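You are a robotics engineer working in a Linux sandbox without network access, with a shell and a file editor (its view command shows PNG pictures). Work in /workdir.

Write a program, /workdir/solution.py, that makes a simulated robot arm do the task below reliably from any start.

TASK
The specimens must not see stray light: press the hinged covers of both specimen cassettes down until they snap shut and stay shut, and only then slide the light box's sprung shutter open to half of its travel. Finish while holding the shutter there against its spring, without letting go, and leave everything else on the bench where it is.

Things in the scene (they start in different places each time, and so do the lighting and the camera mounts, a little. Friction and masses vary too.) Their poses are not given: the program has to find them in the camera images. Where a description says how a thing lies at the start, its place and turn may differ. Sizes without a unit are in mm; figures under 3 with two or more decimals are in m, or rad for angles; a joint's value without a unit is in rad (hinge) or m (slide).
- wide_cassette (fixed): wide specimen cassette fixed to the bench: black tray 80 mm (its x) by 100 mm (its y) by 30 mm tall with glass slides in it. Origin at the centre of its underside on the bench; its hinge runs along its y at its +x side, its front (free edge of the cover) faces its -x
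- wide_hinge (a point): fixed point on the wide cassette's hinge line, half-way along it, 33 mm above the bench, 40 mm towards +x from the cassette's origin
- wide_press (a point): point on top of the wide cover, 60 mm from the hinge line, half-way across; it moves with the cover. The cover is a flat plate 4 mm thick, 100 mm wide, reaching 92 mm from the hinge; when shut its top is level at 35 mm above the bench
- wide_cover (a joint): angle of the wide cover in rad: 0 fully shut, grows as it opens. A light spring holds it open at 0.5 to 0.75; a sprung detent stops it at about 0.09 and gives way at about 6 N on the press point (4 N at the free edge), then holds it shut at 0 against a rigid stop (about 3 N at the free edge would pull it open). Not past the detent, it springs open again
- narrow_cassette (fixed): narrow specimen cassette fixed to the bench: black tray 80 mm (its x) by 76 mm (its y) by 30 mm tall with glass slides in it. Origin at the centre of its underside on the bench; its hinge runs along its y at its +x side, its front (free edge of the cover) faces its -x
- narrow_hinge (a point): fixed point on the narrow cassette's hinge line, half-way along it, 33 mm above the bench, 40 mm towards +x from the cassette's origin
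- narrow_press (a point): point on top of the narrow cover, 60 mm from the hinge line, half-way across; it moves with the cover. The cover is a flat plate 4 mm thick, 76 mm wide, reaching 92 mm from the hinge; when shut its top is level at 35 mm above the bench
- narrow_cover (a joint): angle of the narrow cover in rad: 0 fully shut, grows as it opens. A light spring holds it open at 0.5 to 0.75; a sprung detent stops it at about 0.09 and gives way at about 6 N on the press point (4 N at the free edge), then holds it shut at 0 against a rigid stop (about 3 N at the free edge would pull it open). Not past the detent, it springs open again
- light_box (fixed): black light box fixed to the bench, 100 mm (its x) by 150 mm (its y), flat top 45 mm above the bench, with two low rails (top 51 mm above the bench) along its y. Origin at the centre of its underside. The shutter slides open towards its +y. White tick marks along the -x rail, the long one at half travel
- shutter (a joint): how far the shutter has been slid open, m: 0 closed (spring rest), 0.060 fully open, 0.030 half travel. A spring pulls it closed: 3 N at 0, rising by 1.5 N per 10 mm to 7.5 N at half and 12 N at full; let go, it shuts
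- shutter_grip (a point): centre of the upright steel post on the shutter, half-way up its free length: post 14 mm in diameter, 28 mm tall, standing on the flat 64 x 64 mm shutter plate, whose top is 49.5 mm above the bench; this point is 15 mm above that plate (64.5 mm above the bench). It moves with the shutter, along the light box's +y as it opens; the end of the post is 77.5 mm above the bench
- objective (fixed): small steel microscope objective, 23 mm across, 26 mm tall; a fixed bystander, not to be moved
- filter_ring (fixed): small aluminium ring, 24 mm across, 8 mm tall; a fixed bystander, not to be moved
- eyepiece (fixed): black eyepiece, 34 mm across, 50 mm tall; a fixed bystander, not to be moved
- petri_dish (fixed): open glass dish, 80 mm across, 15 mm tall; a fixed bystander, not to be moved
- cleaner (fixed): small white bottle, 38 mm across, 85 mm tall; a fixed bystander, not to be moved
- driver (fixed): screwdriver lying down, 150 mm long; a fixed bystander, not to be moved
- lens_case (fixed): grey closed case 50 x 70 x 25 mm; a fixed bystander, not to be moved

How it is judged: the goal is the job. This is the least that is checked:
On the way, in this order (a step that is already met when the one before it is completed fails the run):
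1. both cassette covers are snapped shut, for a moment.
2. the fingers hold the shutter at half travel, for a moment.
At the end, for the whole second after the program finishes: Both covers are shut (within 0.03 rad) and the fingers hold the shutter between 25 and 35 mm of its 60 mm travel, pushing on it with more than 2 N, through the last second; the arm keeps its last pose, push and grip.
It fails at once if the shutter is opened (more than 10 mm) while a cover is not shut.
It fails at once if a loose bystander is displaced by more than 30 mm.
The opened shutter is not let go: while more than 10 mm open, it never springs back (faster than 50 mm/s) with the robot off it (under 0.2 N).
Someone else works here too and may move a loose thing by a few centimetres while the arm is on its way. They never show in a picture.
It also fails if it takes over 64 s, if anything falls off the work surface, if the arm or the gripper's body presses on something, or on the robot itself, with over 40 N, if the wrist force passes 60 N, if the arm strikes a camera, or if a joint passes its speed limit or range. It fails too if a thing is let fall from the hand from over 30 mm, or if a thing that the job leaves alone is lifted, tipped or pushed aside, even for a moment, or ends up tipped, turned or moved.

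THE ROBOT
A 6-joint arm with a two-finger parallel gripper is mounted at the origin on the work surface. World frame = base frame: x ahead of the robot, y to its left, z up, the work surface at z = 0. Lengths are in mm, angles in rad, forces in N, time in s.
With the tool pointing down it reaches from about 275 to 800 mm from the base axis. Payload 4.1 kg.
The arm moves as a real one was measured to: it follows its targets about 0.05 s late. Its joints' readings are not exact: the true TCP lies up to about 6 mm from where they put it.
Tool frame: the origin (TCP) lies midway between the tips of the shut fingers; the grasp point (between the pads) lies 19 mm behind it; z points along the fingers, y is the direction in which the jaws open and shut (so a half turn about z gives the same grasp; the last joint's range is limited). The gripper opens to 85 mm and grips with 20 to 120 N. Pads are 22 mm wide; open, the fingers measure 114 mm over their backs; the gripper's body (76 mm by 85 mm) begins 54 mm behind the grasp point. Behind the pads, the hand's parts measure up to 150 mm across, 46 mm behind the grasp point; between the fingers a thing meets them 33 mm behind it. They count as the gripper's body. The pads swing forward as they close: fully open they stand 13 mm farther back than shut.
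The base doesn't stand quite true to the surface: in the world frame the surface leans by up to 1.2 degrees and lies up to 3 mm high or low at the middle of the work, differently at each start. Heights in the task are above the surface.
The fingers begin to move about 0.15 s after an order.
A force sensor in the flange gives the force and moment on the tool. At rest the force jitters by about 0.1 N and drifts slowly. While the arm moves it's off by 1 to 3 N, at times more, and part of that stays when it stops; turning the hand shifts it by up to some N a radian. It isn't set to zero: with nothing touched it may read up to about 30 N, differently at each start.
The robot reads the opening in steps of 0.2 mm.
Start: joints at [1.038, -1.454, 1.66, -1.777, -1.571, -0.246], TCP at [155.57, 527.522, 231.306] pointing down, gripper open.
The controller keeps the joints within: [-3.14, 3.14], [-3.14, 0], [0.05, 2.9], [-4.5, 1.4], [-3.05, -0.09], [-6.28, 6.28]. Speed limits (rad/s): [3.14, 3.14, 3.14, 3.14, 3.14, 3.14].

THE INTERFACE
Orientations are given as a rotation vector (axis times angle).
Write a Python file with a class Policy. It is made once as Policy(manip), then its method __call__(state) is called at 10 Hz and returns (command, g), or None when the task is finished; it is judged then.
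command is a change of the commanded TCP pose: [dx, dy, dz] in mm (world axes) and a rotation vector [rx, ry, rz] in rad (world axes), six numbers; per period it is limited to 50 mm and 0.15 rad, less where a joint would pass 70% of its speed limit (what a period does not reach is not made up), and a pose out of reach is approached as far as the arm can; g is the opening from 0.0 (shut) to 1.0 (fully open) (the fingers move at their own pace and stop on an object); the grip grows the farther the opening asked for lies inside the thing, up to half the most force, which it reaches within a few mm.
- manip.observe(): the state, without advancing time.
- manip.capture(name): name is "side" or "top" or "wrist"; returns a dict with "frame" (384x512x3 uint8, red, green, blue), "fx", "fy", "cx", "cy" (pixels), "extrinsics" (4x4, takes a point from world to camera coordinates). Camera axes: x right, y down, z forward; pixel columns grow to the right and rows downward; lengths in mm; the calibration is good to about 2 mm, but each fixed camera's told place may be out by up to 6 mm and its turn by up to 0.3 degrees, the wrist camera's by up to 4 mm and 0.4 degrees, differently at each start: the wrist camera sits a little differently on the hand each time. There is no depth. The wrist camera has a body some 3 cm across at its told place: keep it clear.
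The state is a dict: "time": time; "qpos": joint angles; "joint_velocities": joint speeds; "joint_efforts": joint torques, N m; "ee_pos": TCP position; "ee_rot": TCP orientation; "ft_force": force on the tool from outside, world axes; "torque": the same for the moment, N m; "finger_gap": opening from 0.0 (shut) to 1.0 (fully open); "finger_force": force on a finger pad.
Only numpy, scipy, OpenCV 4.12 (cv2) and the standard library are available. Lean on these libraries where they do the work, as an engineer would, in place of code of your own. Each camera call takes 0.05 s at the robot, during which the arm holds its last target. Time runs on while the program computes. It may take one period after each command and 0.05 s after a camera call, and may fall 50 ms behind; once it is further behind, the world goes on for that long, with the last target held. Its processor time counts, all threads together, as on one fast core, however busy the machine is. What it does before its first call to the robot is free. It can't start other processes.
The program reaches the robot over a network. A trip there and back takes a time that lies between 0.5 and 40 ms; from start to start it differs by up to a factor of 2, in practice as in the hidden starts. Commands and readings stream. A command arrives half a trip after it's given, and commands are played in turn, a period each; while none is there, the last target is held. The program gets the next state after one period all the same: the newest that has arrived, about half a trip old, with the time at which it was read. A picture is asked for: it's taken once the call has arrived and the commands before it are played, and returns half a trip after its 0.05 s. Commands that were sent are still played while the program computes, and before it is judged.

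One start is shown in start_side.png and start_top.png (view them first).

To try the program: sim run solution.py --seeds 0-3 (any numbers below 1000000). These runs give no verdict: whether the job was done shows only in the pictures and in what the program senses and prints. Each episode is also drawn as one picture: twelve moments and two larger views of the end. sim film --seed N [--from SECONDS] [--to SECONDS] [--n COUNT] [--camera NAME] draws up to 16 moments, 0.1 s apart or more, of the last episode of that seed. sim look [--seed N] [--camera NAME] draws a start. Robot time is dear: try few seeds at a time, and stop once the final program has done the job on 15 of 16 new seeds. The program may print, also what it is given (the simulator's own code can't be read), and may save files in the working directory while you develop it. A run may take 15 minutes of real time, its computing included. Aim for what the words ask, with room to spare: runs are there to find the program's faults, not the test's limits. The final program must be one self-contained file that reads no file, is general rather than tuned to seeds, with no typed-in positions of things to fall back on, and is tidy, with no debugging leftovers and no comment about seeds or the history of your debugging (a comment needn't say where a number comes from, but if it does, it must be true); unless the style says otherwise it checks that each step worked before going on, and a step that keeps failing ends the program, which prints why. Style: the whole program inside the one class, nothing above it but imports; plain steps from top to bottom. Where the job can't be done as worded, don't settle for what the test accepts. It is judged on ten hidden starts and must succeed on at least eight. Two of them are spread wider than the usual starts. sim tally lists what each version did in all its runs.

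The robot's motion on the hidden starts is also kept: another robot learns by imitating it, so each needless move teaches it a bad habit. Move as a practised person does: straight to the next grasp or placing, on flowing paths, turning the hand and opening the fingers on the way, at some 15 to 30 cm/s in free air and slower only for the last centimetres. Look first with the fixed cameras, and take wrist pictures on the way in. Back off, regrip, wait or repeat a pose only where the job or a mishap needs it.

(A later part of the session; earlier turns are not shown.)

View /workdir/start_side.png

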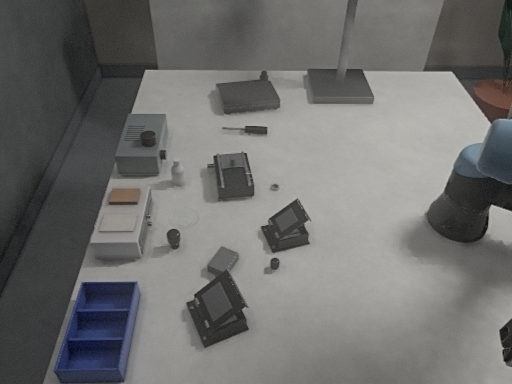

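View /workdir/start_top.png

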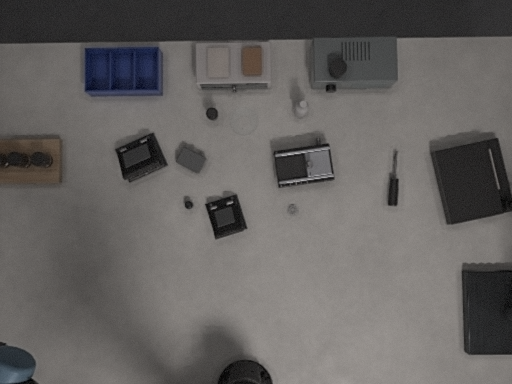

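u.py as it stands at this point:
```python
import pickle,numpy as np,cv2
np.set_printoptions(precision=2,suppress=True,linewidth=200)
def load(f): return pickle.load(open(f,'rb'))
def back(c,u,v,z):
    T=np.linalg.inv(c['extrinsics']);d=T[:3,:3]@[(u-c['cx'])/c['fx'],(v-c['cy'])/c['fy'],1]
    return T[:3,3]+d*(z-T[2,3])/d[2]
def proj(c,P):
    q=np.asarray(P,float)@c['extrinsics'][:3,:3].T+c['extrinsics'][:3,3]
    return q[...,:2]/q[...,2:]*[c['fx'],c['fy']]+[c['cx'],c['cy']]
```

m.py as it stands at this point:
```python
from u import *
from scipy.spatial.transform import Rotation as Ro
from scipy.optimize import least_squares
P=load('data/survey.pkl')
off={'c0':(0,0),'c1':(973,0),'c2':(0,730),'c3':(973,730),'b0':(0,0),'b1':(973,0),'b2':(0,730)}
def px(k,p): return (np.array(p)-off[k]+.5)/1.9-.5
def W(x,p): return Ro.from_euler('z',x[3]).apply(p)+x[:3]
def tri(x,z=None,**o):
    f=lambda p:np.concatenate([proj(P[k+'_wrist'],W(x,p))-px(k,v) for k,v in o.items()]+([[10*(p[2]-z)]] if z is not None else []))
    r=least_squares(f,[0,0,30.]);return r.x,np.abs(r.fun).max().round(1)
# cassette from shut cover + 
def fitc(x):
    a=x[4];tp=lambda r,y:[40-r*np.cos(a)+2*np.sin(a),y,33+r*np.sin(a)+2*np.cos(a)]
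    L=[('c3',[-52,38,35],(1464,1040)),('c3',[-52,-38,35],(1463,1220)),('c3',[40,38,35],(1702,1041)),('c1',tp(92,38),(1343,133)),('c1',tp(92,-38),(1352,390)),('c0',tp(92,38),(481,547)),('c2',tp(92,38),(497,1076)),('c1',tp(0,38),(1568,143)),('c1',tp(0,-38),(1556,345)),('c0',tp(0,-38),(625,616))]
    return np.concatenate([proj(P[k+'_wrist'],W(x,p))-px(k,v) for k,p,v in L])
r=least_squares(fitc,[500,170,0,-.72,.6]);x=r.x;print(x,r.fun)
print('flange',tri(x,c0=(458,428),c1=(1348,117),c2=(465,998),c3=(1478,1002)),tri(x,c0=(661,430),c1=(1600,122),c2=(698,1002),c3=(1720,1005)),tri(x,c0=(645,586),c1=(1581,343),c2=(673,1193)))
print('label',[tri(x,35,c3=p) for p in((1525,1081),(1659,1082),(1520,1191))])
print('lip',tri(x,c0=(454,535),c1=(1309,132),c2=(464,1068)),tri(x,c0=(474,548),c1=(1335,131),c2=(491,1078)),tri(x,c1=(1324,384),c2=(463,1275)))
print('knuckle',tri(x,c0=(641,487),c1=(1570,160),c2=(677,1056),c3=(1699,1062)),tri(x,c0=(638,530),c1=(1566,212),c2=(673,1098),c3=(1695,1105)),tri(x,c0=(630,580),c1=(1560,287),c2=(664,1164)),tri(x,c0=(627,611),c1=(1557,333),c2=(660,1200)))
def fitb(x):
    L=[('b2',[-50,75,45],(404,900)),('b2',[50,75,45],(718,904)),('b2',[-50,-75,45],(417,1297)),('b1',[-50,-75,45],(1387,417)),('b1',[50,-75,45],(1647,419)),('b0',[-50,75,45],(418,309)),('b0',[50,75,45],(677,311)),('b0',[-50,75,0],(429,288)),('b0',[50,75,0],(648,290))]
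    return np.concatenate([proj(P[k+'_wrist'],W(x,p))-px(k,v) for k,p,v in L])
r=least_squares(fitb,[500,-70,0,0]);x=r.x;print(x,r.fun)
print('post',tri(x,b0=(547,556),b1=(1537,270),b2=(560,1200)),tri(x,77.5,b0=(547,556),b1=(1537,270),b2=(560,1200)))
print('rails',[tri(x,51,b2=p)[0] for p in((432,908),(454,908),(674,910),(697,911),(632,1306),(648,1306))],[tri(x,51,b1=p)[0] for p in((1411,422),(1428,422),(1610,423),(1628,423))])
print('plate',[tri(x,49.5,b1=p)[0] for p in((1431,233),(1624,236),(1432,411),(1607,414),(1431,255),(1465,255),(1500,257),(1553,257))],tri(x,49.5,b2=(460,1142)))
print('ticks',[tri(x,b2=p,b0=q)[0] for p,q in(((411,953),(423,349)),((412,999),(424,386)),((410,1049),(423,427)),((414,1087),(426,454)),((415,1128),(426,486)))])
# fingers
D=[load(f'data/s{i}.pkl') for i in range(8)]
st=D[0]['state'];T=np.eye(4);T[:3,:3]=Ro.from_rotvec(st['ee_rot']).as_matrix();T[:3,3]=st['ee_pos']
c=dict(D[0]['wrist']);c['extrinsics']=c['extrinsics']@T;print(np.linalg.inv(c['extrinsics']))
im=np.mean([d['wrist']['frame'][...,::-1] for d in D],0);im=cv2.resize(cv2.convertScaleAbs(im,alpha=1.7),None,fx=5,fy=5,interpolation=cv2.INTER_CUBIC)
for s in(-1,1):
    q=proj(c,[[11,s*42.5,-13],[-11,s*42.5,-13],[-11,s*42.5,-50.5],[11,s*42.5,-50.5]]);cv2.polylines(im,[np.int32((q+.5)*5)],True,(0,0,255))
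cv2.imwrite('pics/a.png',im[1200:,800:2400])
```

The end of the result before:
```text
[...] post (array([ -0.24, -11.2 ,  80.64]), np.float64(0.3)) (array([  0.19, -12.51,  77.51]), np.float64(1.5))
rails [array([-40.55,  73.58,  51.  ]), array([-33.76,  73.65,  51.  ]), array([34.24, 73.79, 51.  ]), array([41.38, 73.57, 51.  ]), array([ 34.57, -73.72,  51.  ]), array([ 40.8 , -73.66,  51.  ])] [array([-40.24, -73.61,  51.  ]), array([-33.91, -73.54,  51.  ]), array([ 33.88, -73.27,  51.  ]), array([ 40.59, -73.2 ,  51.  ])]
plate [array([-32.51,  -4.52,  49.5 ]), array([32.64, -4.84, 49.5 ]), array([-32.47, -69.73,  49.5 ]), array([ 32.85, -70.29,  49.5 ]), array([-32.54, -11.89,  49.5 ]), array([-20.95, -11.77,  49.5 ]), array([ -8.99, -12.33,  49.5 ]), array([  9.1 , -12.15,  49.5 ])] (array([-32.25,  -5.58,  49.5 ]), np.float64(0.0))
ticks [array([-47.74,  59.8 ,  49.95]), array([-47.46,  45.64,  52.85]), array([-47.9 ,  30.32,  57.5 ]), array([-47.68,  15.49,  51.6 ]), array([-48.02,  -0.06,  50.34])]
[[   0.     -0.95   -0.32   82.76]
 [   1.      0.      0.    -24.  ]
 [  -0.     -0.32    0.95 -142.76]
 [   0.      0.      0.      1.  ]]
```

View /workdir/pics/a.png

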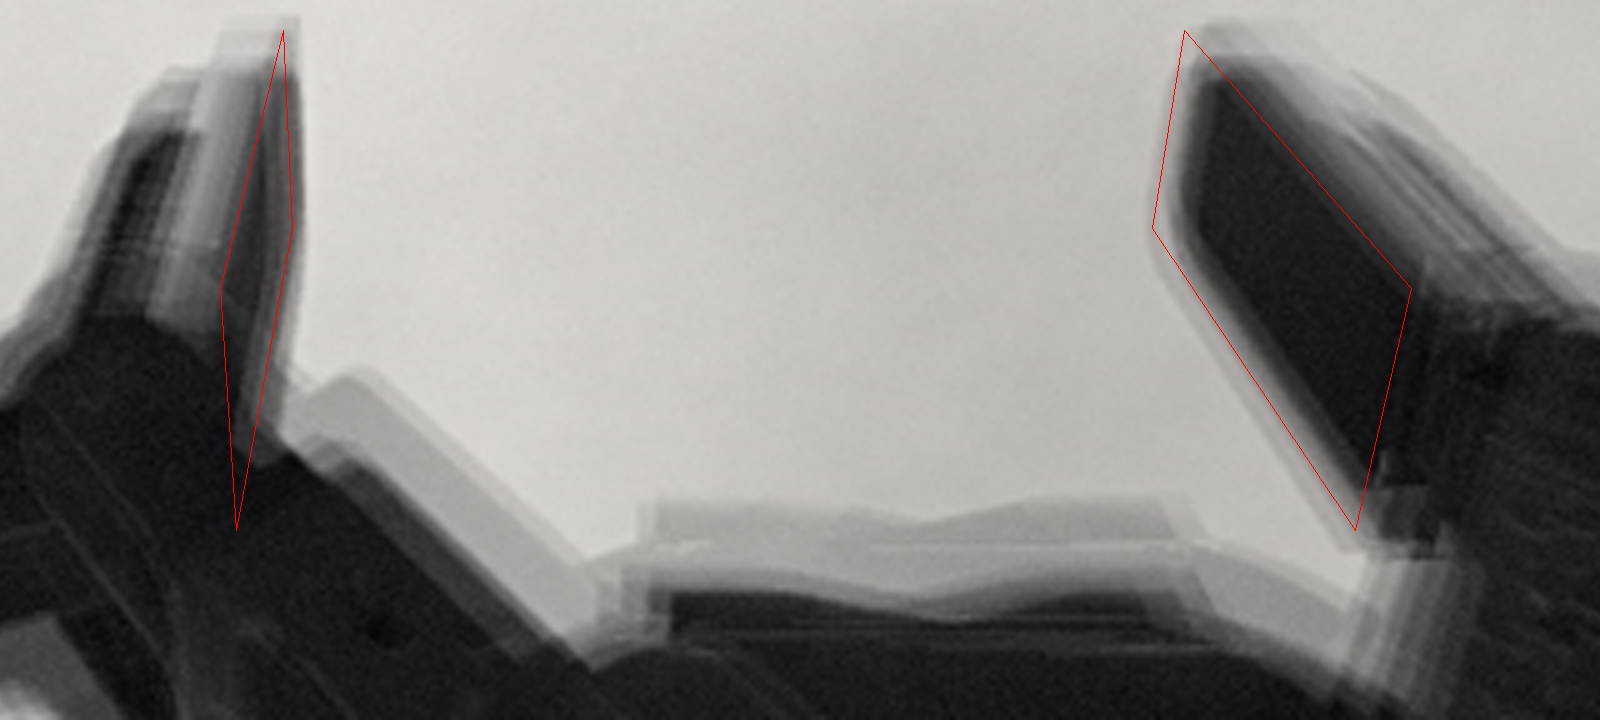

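```bash
cd /workdir; cat > solution.py <<'E'
from itertools import product

import cv2
import numpy as np
from scipy import ndimage
from scipy.optimize import least_squares, linear_sum_assignment
from scipy.spatial.transform import Rotation


class Policy:
    """Snap both cassette covers shut, then hold the light box's shutter half open.

    Things are located by drawing simple models of them and matching the drawings to the pictures.
    A pose is [x, y, z, yaw, joint], the joint being a cover's angle or the shutter's travel.
    Units are mm, rad, N and s. The steps are generators that yield one command per period.
    """

    class Failure(Exception):
        """A step did not work and the job cannot go on."""

    PERIOD = 0.1
    UP = np.array([0.0, 0.0, 1.0])
    REACH = (275.0, 820.0)
    FULL_GAP = 85.0
    TRAVEL_SPEED = 270.0
    BUMP_FORCE = 25.0

    COVER_WIDTH = {"wide cassette": 100.0, "narrow cassette": 76.0}
    HINGE = np.array([40.0, 0.0, 33.0])
    PRESS_RADIUS = 66.0
    COVER_CLEARANCE = 125.0
    DETENT_FORCE = 3.0
    SEATED_FORCE = 11.0

    POST_Y = -12.0
    POST_DIAMETER = 14.0
    POST_CLEARANCE = 108.0
    GRIP_HEIGHT = 57.0
    APPROACH_GAP = 36.0
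    HALF_TRAVEL = 30.0

    MIN_MATCH = 0.6
    FINGER_ROW = 232  # the fingers stay below this row of the wrist picture
    LINKAGE_ROW = 296  # only the open fingers' tips show above this row

    def __init__(self, manip):
        self.manip = manip
        self.steps = self.job()

    def __call__(self, state):
        self.state = state
        try:
            return next(self.steps, None)
        except self.Failure as why:
            print(f"Stopped: {why}")
            return None

    # ---------------------------------------------------------------- the job

    def job(self):
        self.position = np.array(self.state["ee_pos"], float)
        self.rotation = Rotation.from_rotvec(self.state["ee_rot"])
        self.gap = self.FULL_GAP
        self.camera_shift = np.zeros(3)

        self.find_things()
        self.calibrate_wrist_camera()

        open_covers = self.cassettes_in_shortest_order()
        for _ in range(3):
            for name in open_covers:
                yield from self.press_cover(name)
            yield from self.reach_post()
            self.gap = 0.0
            yield self.command(self.position)
            open_covers = self.covers_seen_open()  # looks while the fingers close
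            gripped = yield from self.wait_for_grip()
            if gripped and not open_covers:
                break
            yield from self.release_post()
        else:
            raise self.Failure(f"the {open_covers[0]} does not stay shut" if open_covers
                               else "the fingers keep missing the shutter's post")

        yield from self.slide_shutter()

    def find_things(self):
        """Give each model the dark patch that it explains best in both fixed cameras."""
        top, side = self.look("top"), self.look("side")
        names = [*self.COVER_WIDTH, "light box"]
        spots = self.dark_spots(top)
        if len(spots) < len(names):
            raise self.Failure("the two cassettes and the light box are not all in sight")
        guesses = [[self.best_turn(name, spot, top, side) for spot in spots] for name in names]
        scores = [[score for score, _ in row] for row in guesses]
        self.poses = {}
        for row, column in zip(*linear_sum_assignment(scores, maximize=True)):
            score, pose = guesses[row][column]
            if score < self.MIN_MATCH:
                raise self.Failure(f"nothing on the bench looks like the {names[row]}")
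            self.poses[names[row]] = pose

    def calibrate_wrist_camera(self):
        """Find how far the camera sits from its told place, from where it sees the open fingers."""
        view = self.look("wrist", self.LINKAGE_ROW)
        view["t"] = view["R"] @ self.position + view["t"]
        view["R"] = view["R"] @ self.rotation.as_matrix()
        score, pose = self.match("fingers", np.zeros(5), view, 16)
        if score < self.MIN_MATCH:
            raise self.Failure("the wrist camera does not see the fingers")
        pose = self.refine("fingers", pose, view, [0, 1, 2])
        self.camera_shift = view["R"] @ pose[:3]

    def cassettes_in_shortest_order(self):
        def length(order):
            stops = [self.position] + [self.poses[name][:3] for name in (*order, "light box")]
            return np.linalg.norm(np.diff(stops, axis=0), axis=1).sum()

        names = list(self.COVER_WIDTH)
        return min(names, names[::-1], key=length)

    def press_cover(self, name):
        """Follow the cover down its arc with shut fingers, through the detent and onto the stop."""
        def press_point(angle):
            return self.to_world(self.poses[name], self.on_cover([-self.PRESS_RADIUS, 0, 2], angle))

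        self.gap = 0.0
        for _ in range(2):
            above = np.r_[press_point(self.poses[name][4])[:2], self.COVER_CLEARANCE]
            yield from self.travel(above, self.poses[name][3])
            self.locate(name, [0, 1, 2, 3, 4])

            angle, shut = self.poses[name][4], press_point(0.0)
            path = self.plan([(press_point(angle) + 8 * self.UP, 150), (press_point(0.4), 90),
                              (press_point(0.22), 70), (shut - 6 * self.UP, 15)])
            brisk = path[:, 2] > shut[2] + 11
            yield from self.follow(path[brisk])
            zero = self.force()
            for point in path[~brisk]:
                yield self.command(point)
                if (self.force() - zero)[2] > self.DETENT_FORCE:
                    break
            while (self.force() - zero)[2] < self.SEATED_FORCE and self.position[2] > shut[2] - 8:
                yield self.command(self.position - 0.7 * self.UP)
            if abs(self.state["ee_pos"][2] - shut[2]) < 5:
                return
        raise self.Failure(f"the cover of the {name} does not come down onto its stop")

    def reach_post(self):
        """Straddle the post, with the jaws across the direction of sliding."""
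        def over_post(height):
            return self.to_world(self.poses["light box"], [0, self.POST_Y, height])

        yield from self.travel(over_post(self.POST_CLEARANCE), self.poses["light box"][3], self.APPROACH_GAP)
        self.locate("light box", [0, 1, 2, 3])
        path = self.plan([(over_post(self.GRIP_HEIGHT + 28), 130), (over_post(self.GRIP_HEIGHT), 70)])
        yield from self.follow(path, self.poses["light box"][3])

    def covers_seen_open(self):
        """The cassettes that look more open than shut in the fixed camera with the clearest view."""
        views = [self.look("top"), self.look("side")]

        def score(name, angle):
            return max(self.match(name, np.r_[self.poses[name][:4], angle], view, 8)[0] for view in views)

        return [name for name in self.COVER_WIDTH
                if score(name, max(self.poses[name][4], 0.5)) > max(score(name, 0.0), self.MIN_MATCH)]

    def wait_for_grip(self):
        for _ in range(12):
            gap = self.state["finger_gap"] * self.FULL_GAP
            if self.state["finger_force"] > 25 and abs(gap - self.POST_DIAMETER) < 4:
                return True
            yield self.command(self.position)
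        return False

    def release_post(self):
        self.gap = self.APPROACH_GAP
        for _ in range(5):
            yield self.command(self.position)

    def slide_shutter(self):
        """Slide to half travel, read the travel off the wrist picture and make up any shortfall."""
        box = self.poses["light box"]
        along = np.array([-np.sin(box[3]), np.cos(box[3]), 0.0])
        travel = 0.0
        for _ in range(3):
            yield from self.follow(self.plan([(self.position + (self.HALF_TRAVEL - travel) * along, 45)]))
            pose = np.r_[box[:4], self.HALF_TRAVEL]
            travel = self.refine("light box", pose, self.look("wrist"), [0, 1, 4])[4]
            if abs(travel - self.HALF_TRAVEL) < 2.5 and self.state["finger_force"] > 10:
                print(f"Both covers are shut; holding the shutter {travel:.1f} mm open.")
                return
        raise self.Failure(f"the shutter is not held at half travel: it is {travel:.1f} mm open")

    # ---------------------------------------------------------------- moving

    def travel(self, above, yaw, gap=0.0):
        """Rise to the height of `above` if need be and go there, turning and setting the fingers."""
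        legs = [(above, self.TRAVEL_SPEED)]
        offset = above - self.position
        if offset[2] > 0:
            lean = offset[:2] * 25 / max(np.linalg.norm(offset[:2]), 50)
            legs.insert(0, (self.position + np.r_[lean, offset[2]], 0.8 * self.TRAVEL_SPEED))
        yield from self.follow(self.plan(legs), yaw, gap)

    def plan(self, legs):
        """One point per period along (point, speed) legs, with rounded corners and eased ends."""
        points = np.array([self.position] + [point for point, _ in legs])
        lengths = np.linalg.norm(np.diff(points, axis=0), axis=1)
        times = np.r_[0, np.cumsum(lengths / [speed for _, speed in legs])]
        ticks = np.arange(-1, np.ceil(times[-1] / self.PERIOD) + 3) * self.PERIOD
        path = np.column_stack([np.interp(ticks, times, axis) for axis in points.T])
        return ndimage.convolve1d(path, np.array([1, 2, 2, 2, 1]) / 8, axis=0, mode="nearest")

    def follow(self, path, yaw=None, gap=None):
        """Run along a path, turning the jaws to `yaw`; the fingers go to `gap` once under way."""
        start, zero, turn = self.rotation, self.force(), np.zeros(3)
        if yaw is not None:
            c, s = np.cos(yaw), np.sin(yaw)
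            turn = (Rotation.from_matrix([[-s, c, 0], [c, s, 0], [0, 0, -1]]) * start.inv()).as_rotvec()
        count = max(len(path), int(np.ceil(np.linalg.norm(turn) / 0.09)))
        for i in range(count):
            if gap is not None and i == 2:
                self.gap = gap
            share = (1 - np.cos(np.pi * (i + 1) / count)) / 2
            yield self.command(path[min(i, len(path) - 1)], Rotation.from_rotvec(share * turn) * start)
            if np.linalg.norm(self.force() - zero) > self.BUMP_FORCE:
                raise self.Failure("the hand ran into something")

    def command(self, position, rotation=None):
        rotation = self.rotation if rotation is None else rotation
        change = np.r_[position - self.position, (rotation * self.rotation.inv()).as_rotvec()]
        self.position, self.rotation = position, rotation
        return change, self.gap / self.FULL_GAP

    def force(self):
        return np.array(self.state["ft_force"], float)

    # ---------------------------------------------------------------- seeing

    def look(self, camera, rows=FINGER_ROW):
        """A grey picture with its calibration; wrist pictures are cut off after `rows`."""
        shot = self.manip.capture(camera)
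        extrinsics = np.array(shot["extrinsics"], float)
        view = {"grey": cv2.cvtColor(shot["frame"], cv2.COLOR_RGB2GRAY).astype(np.float32),
                "focal": np.array([shot["fx"], shot["fy"]]), "centre": np.array([shot["cx"], shot["cy"]]),
                "R": extrinsics[:3, :3], "t": extrinsics[:3, 3]}
        if camera == "wrist":
            view.update(grey=view["grey"][:rows], t=view["t"] + self.camera_shift)
        return view

    def dark_spots(self, top):
        """Bench positions of the largest dark patches within the arm's reach."""
        grey = cv2.GaussianBlur(top["grey"], (0, 0), 1)
        bench = cv2.medianBlur(cv2.dilate(grey, np.ones((15, 15))).astype(np.uint8), 91)
        darkness = cv2.GaussianBlur((grey < 0.6 * bench).astype(np.float32), (0, 0), 12)
        rows, columns = np.nonzero((darkness == ndimage.maximum_filter(darkness, 21)) & (darkness > 0.2))
        order = np.argsort(-darkness[rows, columns])
        spots = [self.back_project(top, (columns[i], rows[i]), 40.0)[:2] for i in order]
        return [spot for spot in spots if self.REACH[0] < np.linalg.norm(spot) < self.REACH[1]][:7]

    def best_turn(self, name, spot, top, side):
        """Score and pose of a model near `spot`: all turns from the top, the best ones from the side too."""
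        joint = 0.62 if name in self.COVER_WIDTH else 0.0

        def in_both(guess):
            return (guess[0] + self.match(name, guess[1], side, 8)[0]) / 2, guess[1]

        def score(guess):
            return guess[0]

        coarse = [self.match(name, np.r_[spot, 0, yaw, joint], top, 20) for yaw in np.radians(range(-180, 180, 15))]
        _, pose = max(map(in_both, sorted(coarse, key=score)[-5:]), key=score)
        fine = [self.match(name, pose + [0, 0, 0, turn, 0], top, 4) for turn in np.radians([-8, -4, 0, 4, 8])]
        return max(map(in_both, fine), key=score)

    def locate(self, name, free):
        """Update a thing's pose from a wrist picture, which ties it to the hand itself."""
        for _ in range(2):
            view = self.look("wrist")
            _, pose = self.match(name, self.poses[name], view, 32)
            pose = self.refine(name, pose, view, free)
            if self.match(name, pose, view, 1)[0] > self.MIN_MATCH and abs(pose[2]) < 22:
                self.poses[name] = pose
                return
        raise self.Failure(f"the wrist camera does not find the {name}")

    def match(self, name, pose, view, search):
        """Slide a model's drawing up to `search` pixels over the picture: best correlation and pose."""
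        outlines, shades = self.outlines(name, pose, view)
        corner, size = self.window(outlines, view)
        if min(size) < 16:
            return 0.0, pose
        drawing = self.draw(outlines, 200 * shades, corner, size, 2)
        patch = cv2.getRectSubPix(view["grey"], size + 2 * search, corner + (size - 1) / 2)
        _, score, _, best = cv2.minMaxLoc(cv2.matchTemplate(patch, drawing, cv2.TM_CCOEFF_NORMED))
        middle = self.to_world(pose, np.vstack(self.model(name, pose[4])[0]).mean(axis=0))
        moved = self.back_project(view, self.project(view, middle) + best - search, middle[2])
        return score, pose + np.r_[moved - middle, 0, 0]

    def refine(self, name, pose, view, free):
        """Fit the `free` entries of a pose by least squares, each part taking the shade seen on it."""
        unit = np.diag([1, 1, 2, 0.015, 0.02 if name in self.COVER_WIDTH else 1])[free]

        def residual(step):
            drawing = self.draw(self.outlines(name, pose + step @ unit, view)[0], shades, corner, size, 3)
            return cv2.GaussianBlur(drawing - patch, (0, 0), blur)[::blur + 1, ::blur + 1].ravel()

        def jacobian(step):
            here = residual(step)
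            return np.column_stack([(residual(step + 0.5 * axis) - here) / 0.5 for axis in np.eye(len(free))])

        for blur in (3, 1, 1):
            outlines, _ = self.outlines(name, pose, view)
            corner, size = self.window(outlines, view)
            if min(size) < 16:
                raise self.Failure(f"the {name} is out of the wrist camera's view")
            patch = cv2.getRectSubPix(view["grey"], size, corner + (size - 1) / 2)
            count = len(outlines) + 1
            parts = self.draw(outlines, range(count), corner, size, 1).astype(int).ravel()
            shades = np.bincount(parts, patch.ravel(), count) / np.bincount(parts, minlength=count).clip(1)
            fit = least_squares(residual, np.zeros(len(free)), jacobian, x_scale=5.0,
                                loss="soft_l1", f_scale=8.0, ftol=0.005, max_nfev=6)
            pose = pose + fit.x @ unit
        return pose

    def outlines(self, name, pose, view):
        """Pixel points of each of a model's parts, and the shades of the bench and the parts."""
        parts, shades = self.model(name, pose[4])
        pixels = self.project(view, self.to_world(pose, np.vstack(parts)))
        return np.split(pixels, np.cumsum([len(part) for part in parts])[:-1]), np.r_[1.0, shades]

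    @staticmethod
    def window(outlines, view):
        """Corner and size of the piece of the picture that holds the outlines with a margin."""
        pixels, limit = np.vstack(outlines), view["grey"].shape[::-1]
        corner = np.clip(pixels.min(axis=0) - 6, 0, limit).astype(int)
        return corner, np.clip(pixels.max(axis=0) + 8, 0, limit).astype(int) - corner

    @staticmethod
    def draw(outlines, shades, corner, size, oversampling):
        canvas = np.full(size[::-1] * oversampling, round(shades[0]), np.uint8)
        for pixels, shade in zip(outlines, shades[1:]):
            sixteenths = (((pixels - corner + 0.5) * oversampling - 0.5) * 16).astype(np.int32)
            cv2.fillConvexPoly(canvas, cv2.convexHull(sixteenths), float(shade), shift=4)
        return cv2.resize(canvas, size, interpolation=cv2.INTER_AREA).astype(np.float32)

    # ---------------------------------------------------------------- geometry

    def model(self, name, joint):
        """A thing's convex parts in its own frame, in painting order, and their shades (bench = 1)."""
        def block(xs, ys, zs):
            return np.array(list(product(xs, ys, zs)), float)

        if name == "fingers":
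            parts = []
            for s in (-1, 1):
                parts += [(block((-7, 7), (50 * s, 56 * s), (-21, -60)), 0.15),  # back
                          (block((-11, 11), (42.7 * s, 50 * s), (-13, -51)), 0.25),  # pad
                          (block((11,), (44 * s, 50 * s), (-13, -51)), 0.55)]  # pad's lit edge
        elif name == "light box":
            turns = np.linspace(0, 2 * np.pi, 12, endpoint=False)
            ring = np.column_stack([np.cos(turns), np.sin(turns), 0 * turns]) * self.POST_DIAMETER / 2
            foot, end = (ring + [0, self.POST_Y + joint, z] for z in (49.5, 77.5))
            parts = [(block((-50, 50), (-75, 75), (0, 45)), 0.25),  # sides
                     (block((-50, 50), (-75, 75), (45,)), 0.3),  # top
                     (block((-34, 34), (-74, 74), (45,)), 0.3),  # bed between the rails
                     (block((-32, 32), (joint - 69, joint - 5), (49.5,)), 1.1),  # shutter plate
                     (block((-40.5, -33.5), (-74, 74), (51,)), 1.1),  # rails
                     (block((33.5, 40.5), (-74, 74), (51,)), 1.1),
                     (np.vstack([foot, end]), 0.7), (end, 1.0)]  # post
        else:
            w = self.COVER_WIDTH[name] / 2
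            parts = [(block((-44, 56), (-w - 8, w + 8), (0, 3)), 0.25),  # flange
                     (block((-40, 40), (-w, w), (3, 30)), 0.25),  # tray
                     (block((-30, 30), (4 - w, w - 4), (30,)), 0.35),  # slides
                     (self.on_cover(block((-95, -92), (-w, w), (-10, 2)), joint), 0.25),  # lip
                     (self.on_cover(block((-92, 0), (-w, w), (-2, 2)), joint), 0.25),  # cover
                     (self.on_cover(block((-66, -14), (14 - w, w - 14), (2,)), joint), 0.55)]  # label
            parts += [(block((37, 43), (y - 8, y + 8), (33, 36)), 0.8) for y in (-0.6 * w, 0.6 * w)]  # hinges
        return tuple(zip(*parts))

    def on_cover(self, points, angle):
        """Points given from the hinge of a shut cover, in the cassette's frame with the cover at `angle`."""
        return self.HINGE + Rotation.from_rotvec([0, angle, 0]).apply(points)

    @staticmethod
    def to_world(pose, points):
        return pose[:3] + Rotation.from_rotvec([0, 0, pose[3]]).apply(points)

    @staticmethod
    def project(view, points):
        seen = points @ view["R"].T + view["t"]
        return seen[..., :2] / seen[..., 2:] * view["focal"] + view["centre"]

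    @staticmethod
    def back_project(view, pixel, height):
        origin = -view["t"] @ view["R"]
        ray = np.r_[(pixel - view["centre"]) / view["focal"], 1] @ view["R"]
        return origin + ray * (height - origin[2]) / ray[2]
E
cat > off.py <<'E'
from u import *
import time
from solution import Policy,Rotation
cv2.setNumThreads(1)
class M:
    def __init__(s,d): s.d=d
    def capture(s,n): return s.d[n]
def mk(d):
    p=Policy(M(d));p.position=d['state']['ee_pos'];p.rotation=Rotation.from_rotvec(d['state']['ee_rot']);p.camera_shift=np.zeros(3);return p
def over(p,items,view,k=2,crop=False):
    im=cv2.cvtColor(cv2.resize((255*(view['grey']/255)**.65).astype('u1'),None,fx=k,fy=k,interpolation=cv2.INTER_CUBIC),cv2.COLOR_GRAY2BGR)
    for n,pose in items:
        O=p.outlines(n,pose,view)[0]
        for o in O: cv2.polylines(im,[cv2.convexHull(np.int32(((o+.5)*k-.5)*16))],True,{'w':(0,0,255),'n':(0,255,0)}.get(n[0],(0,200,255)),1,cv2.LINE_AA,4)
    if crop:
        c,s=p.window(O,view);im=cv2.getRectSubPix(im,crop,(c+s/2)*k)
    return im
def grid(L,n,f):
    L=L+[L[0]*0]*(-len(L)%n);cv2.imwrite(f,np.vstack([np.hstack(L[i:i+n]) for i in range(0,len(L),n)]))
if __name__=='__main__':
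    A=[];F=[]
    for i in range(8):
        p=mk(load(f'data/s{i}.pkl'));t=time.process_time();p.find_things();t1=time.process_time();p.calibrate_wrist_camera();t2=time.process_time()
        top,side=p.look('top'),p.look('side');sp=p.dark_spots(top)
        print(i,'t %.2f %.2f'%(t1-t,t2-t1),p.camera_shift,np.array([[p.best_turn(n,s,top,side)[0] for s in sp] for n in p.poses]).round(2).tolist())
        A.append(over(p,p.poses.items(),top,2)[200:540,130:850])
        v=p.look('wrist',296);v['t']=v['R']@p.position+v['t'];v['R']=v['R']@p.rotation.as_matrix();F.append(over(p,[('fingers',np.zeros(5))],v,3)[700:,480:1450]);print('   ',p.match('fingers',np.zeros(5),v,3)[0],*p.poses.values())
    grid(A,2,'pics/a.png');grid(F,2,'pics/f.png')
    P=load('data/survey.pkl');p=mk(load('data/s0.pkl'));p.find_things();p.calibrate_wrist_camera();p0=dict(p.poses);B=[]
    for k,n,fr in(('c1','narrow cassette',5),('c2','narrow cassette',5),('c3','narrow cassette',4),('b0','light box',4),('b1','light box',4),('b2','light box',4)):
        p.poses={a:b.copy() for a,b in p0.items()}
        if k=='c3':p.poses[n][4]=0
        p.manip.d['wrist']=P[k+'_wrist'];t=time.process_time();p.locate(n,list(range(fr)));print(k,p.poses[n],time.process_time()-t,p.match(n,p.poses[n],p.look('wrist'),1)[0])
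        B.append(over(p,[(n,p.poses[n])],p.look('wrist',384),3.5,(640,760)))
    grid(B,3,'pics/b.png')
E
OMP_NUM_THREADS=1 OPENBLAS_NUM_THREADS=1 python3 off.py
```

View /workdir/pics/b.png

View /workdir/pics/f.png

```text
0 t 0.68 0.02 [ 2.1   2.03 -0.56] [[0.53, 0.44, 0.9, 0.68, 0.6, 0.76, 0.65], [0.56, 0.44, 0.77, 0.6, 0.6, 0.91, 0.65], [0.49, 0.39, 0.66, 0.48, 0.34, 0.63, 0.85]]
    0.8531081080436707 [ 590.1  -297.74    0.     -0.72    0.62] [505.76 168.92   0.    -0.72   0.62] [501.39 -67.32   0.    -0.07   0.  ]
1 t 0.66 0.02 [-1.78  1.83 -1.86] [[0.57, 0.63, 0.92, 0.65, 0.78, 0.67, 0.44], [0.55, 0.62, 0.79, 0.6, 0.93, 0.68, 0.38], [0.51, 0.31, 0.58, 0.45, 0.63, 0.81, 0.36]]
    0.8949437737464905 [561.74 -69.07   0.    -0.19   0.62] [499.92 218.7    0.    -0.45   0.62] [ 456.41 -330.61    0.     -0.07    0.  ]
2 t 0.65 0.02 [ 1.24  3.26 -0.31] [[0.9, 0.41, 0.57, 0.59, 0.77, 0.69, 0.28], [0.75, 0.4, 0.59, 0.55, 0.86, 0.7, 0.32], [0.53, 0.35, 0.45, 0.42, 0.6, 0.82, 0.27]]
    0.9213060140609741 [613.46 264.41   0.    -0.07   0.62] [ 473.75 -319.72    0.     -0.59    0.62] [445.48  32.98   0.    -0.52   0.  ]
3 t 0.83 0.02 [ 0.93  0.37 -2.71] [[0.56, 0.19, 0.62, 0.67, 0.71, 0.67, 0.89], [0.57, 0.21, 0.63, 0.64, 0.86, 0.65, 0.77], [0.47, 0.27, 0.35, 0.46, 0.49, 0.74, 0.56]]
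    0.9263089299201965 [506.7  -81.09   0.    -0.33   0.62] [538.91 295.22   0.     0.14   0.62] [ 597.67 -376.56    0.     -0.38    0.  ]
4 t 0.83 0.02 [ 1.03 -2.22  2.2 ] [[0.57, 0.83, 0.64, 0.62, 0.75, 0.57, 0.41], [0.57, 0.77, 0.6, 0.58, 0.91, 0.61, 0.39], [0.46, 0.5, 0.32, 0.39, 0.69, 0.78, 0.36]]
    0.8199018239974976 [530.56 254.11   0.     0.12   0.62] [ 631.11 -145.32    0.     -0.07    0.62] [527.47  77.15  -0.    -0.19   0.  ]
Traceback (most recent call last):
  File "/workdir/off.py", line 23, in <module>
    p=mk(load(f'data/s{i}.pkl'));t=time.process_time();p.find_things();t1=time.process_time();p.calibrate_wrist_camera();t2=time.process_time()
                                                       ~~~~~~~~~~~~~^^
  File "/workdir/solution.py", line 100, in find_things
    raise self.Failure(f"nothing on the bench looks like the {names[row]}")
solution.Policy.Failure: nothing on the bench looks like the light box
```

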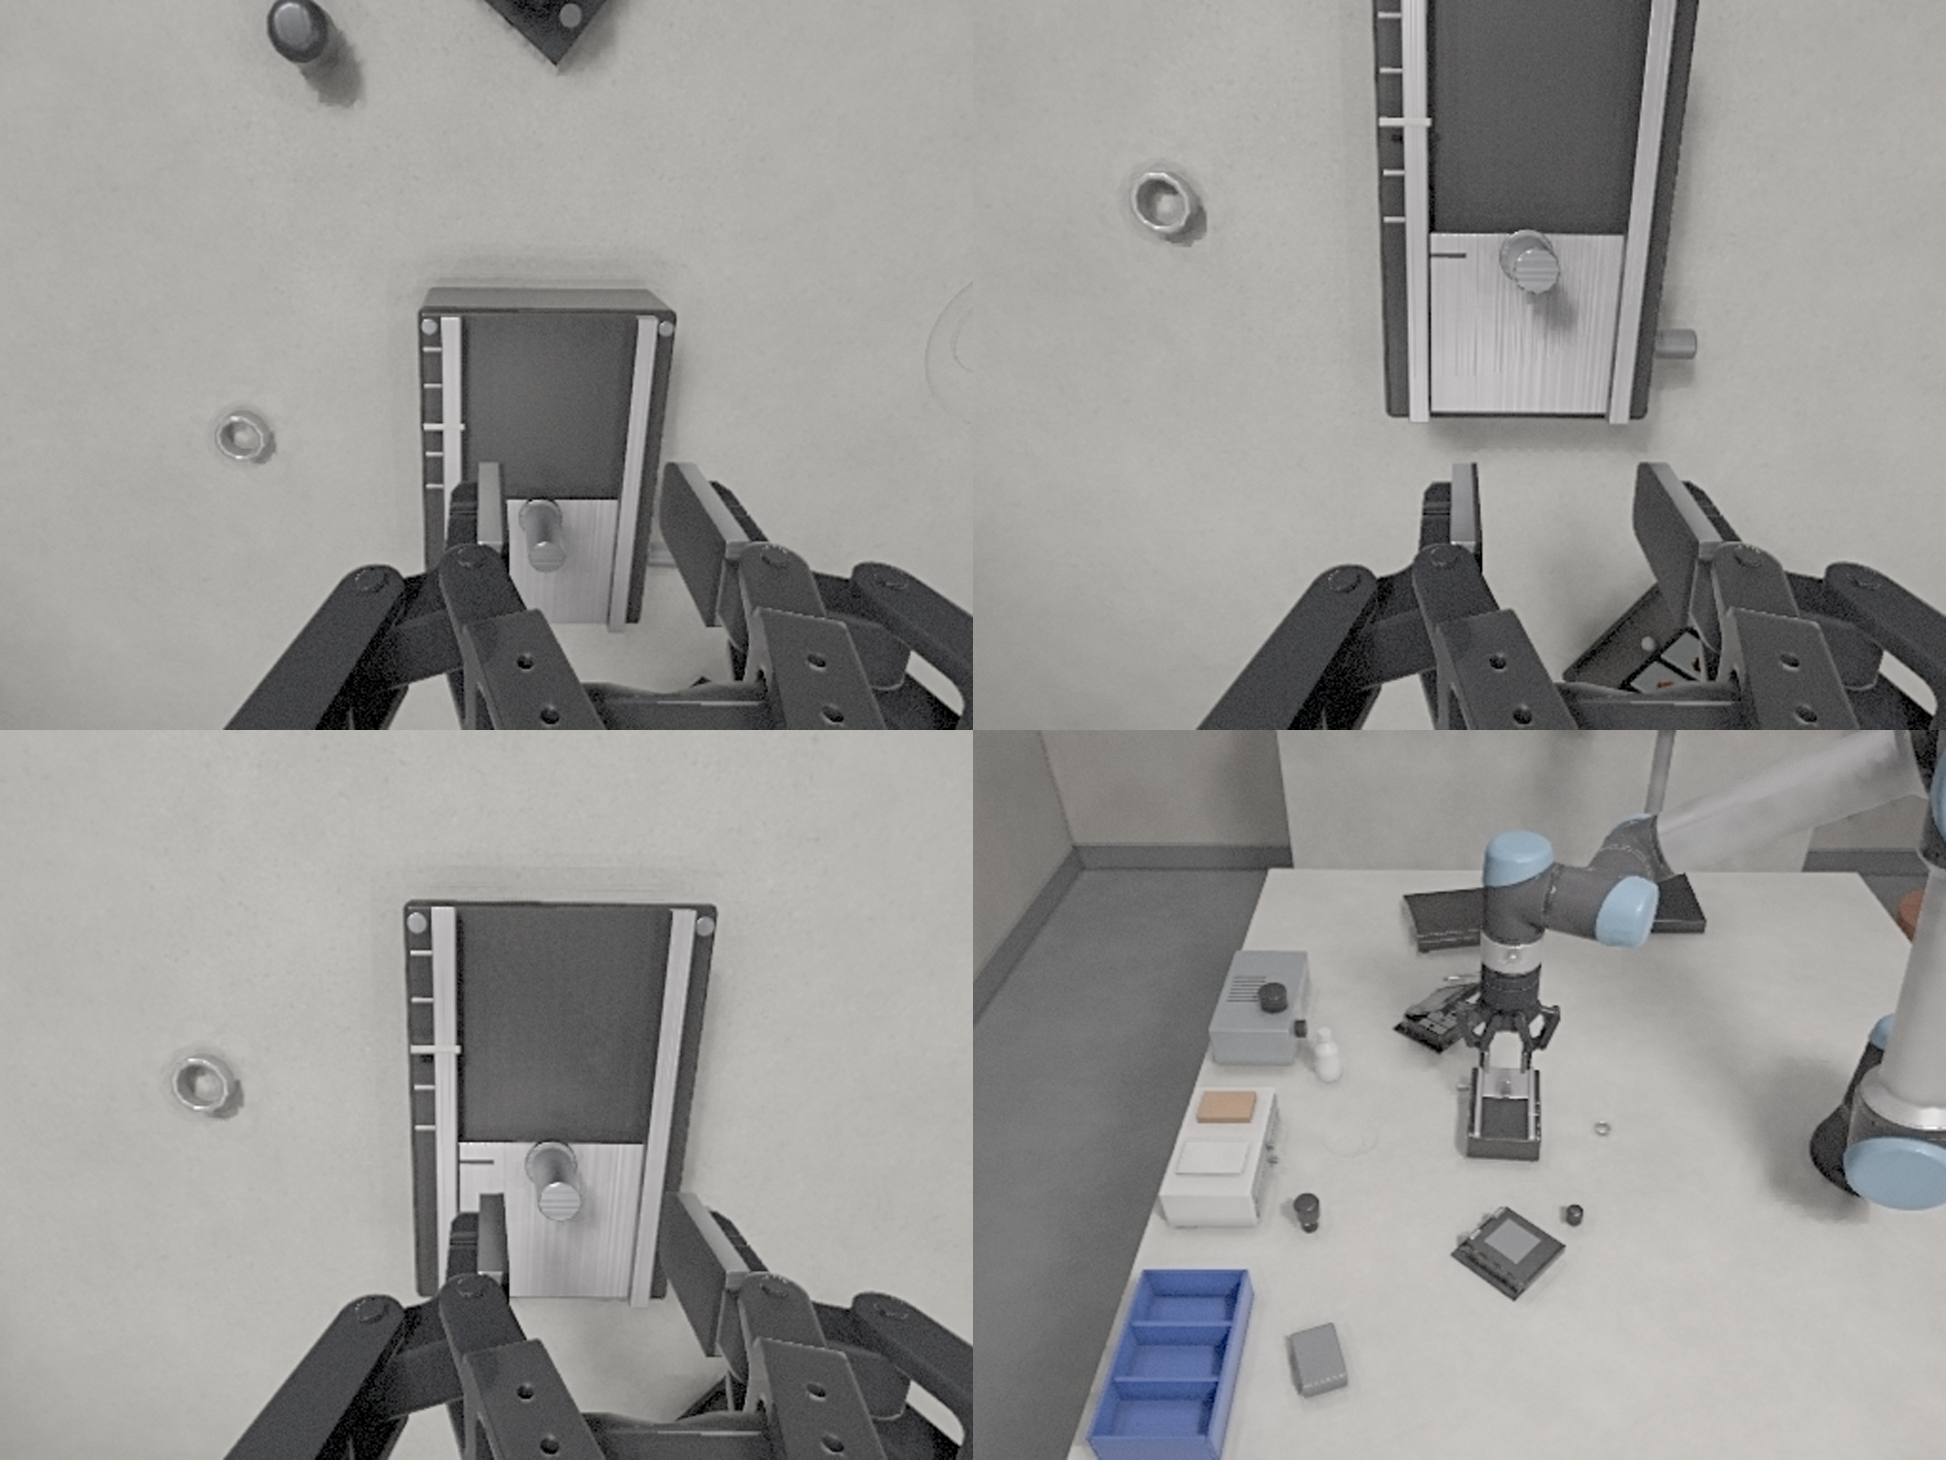

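```text
The path /workdir/pics/f.png does not exist. Please provide a valid path.
```

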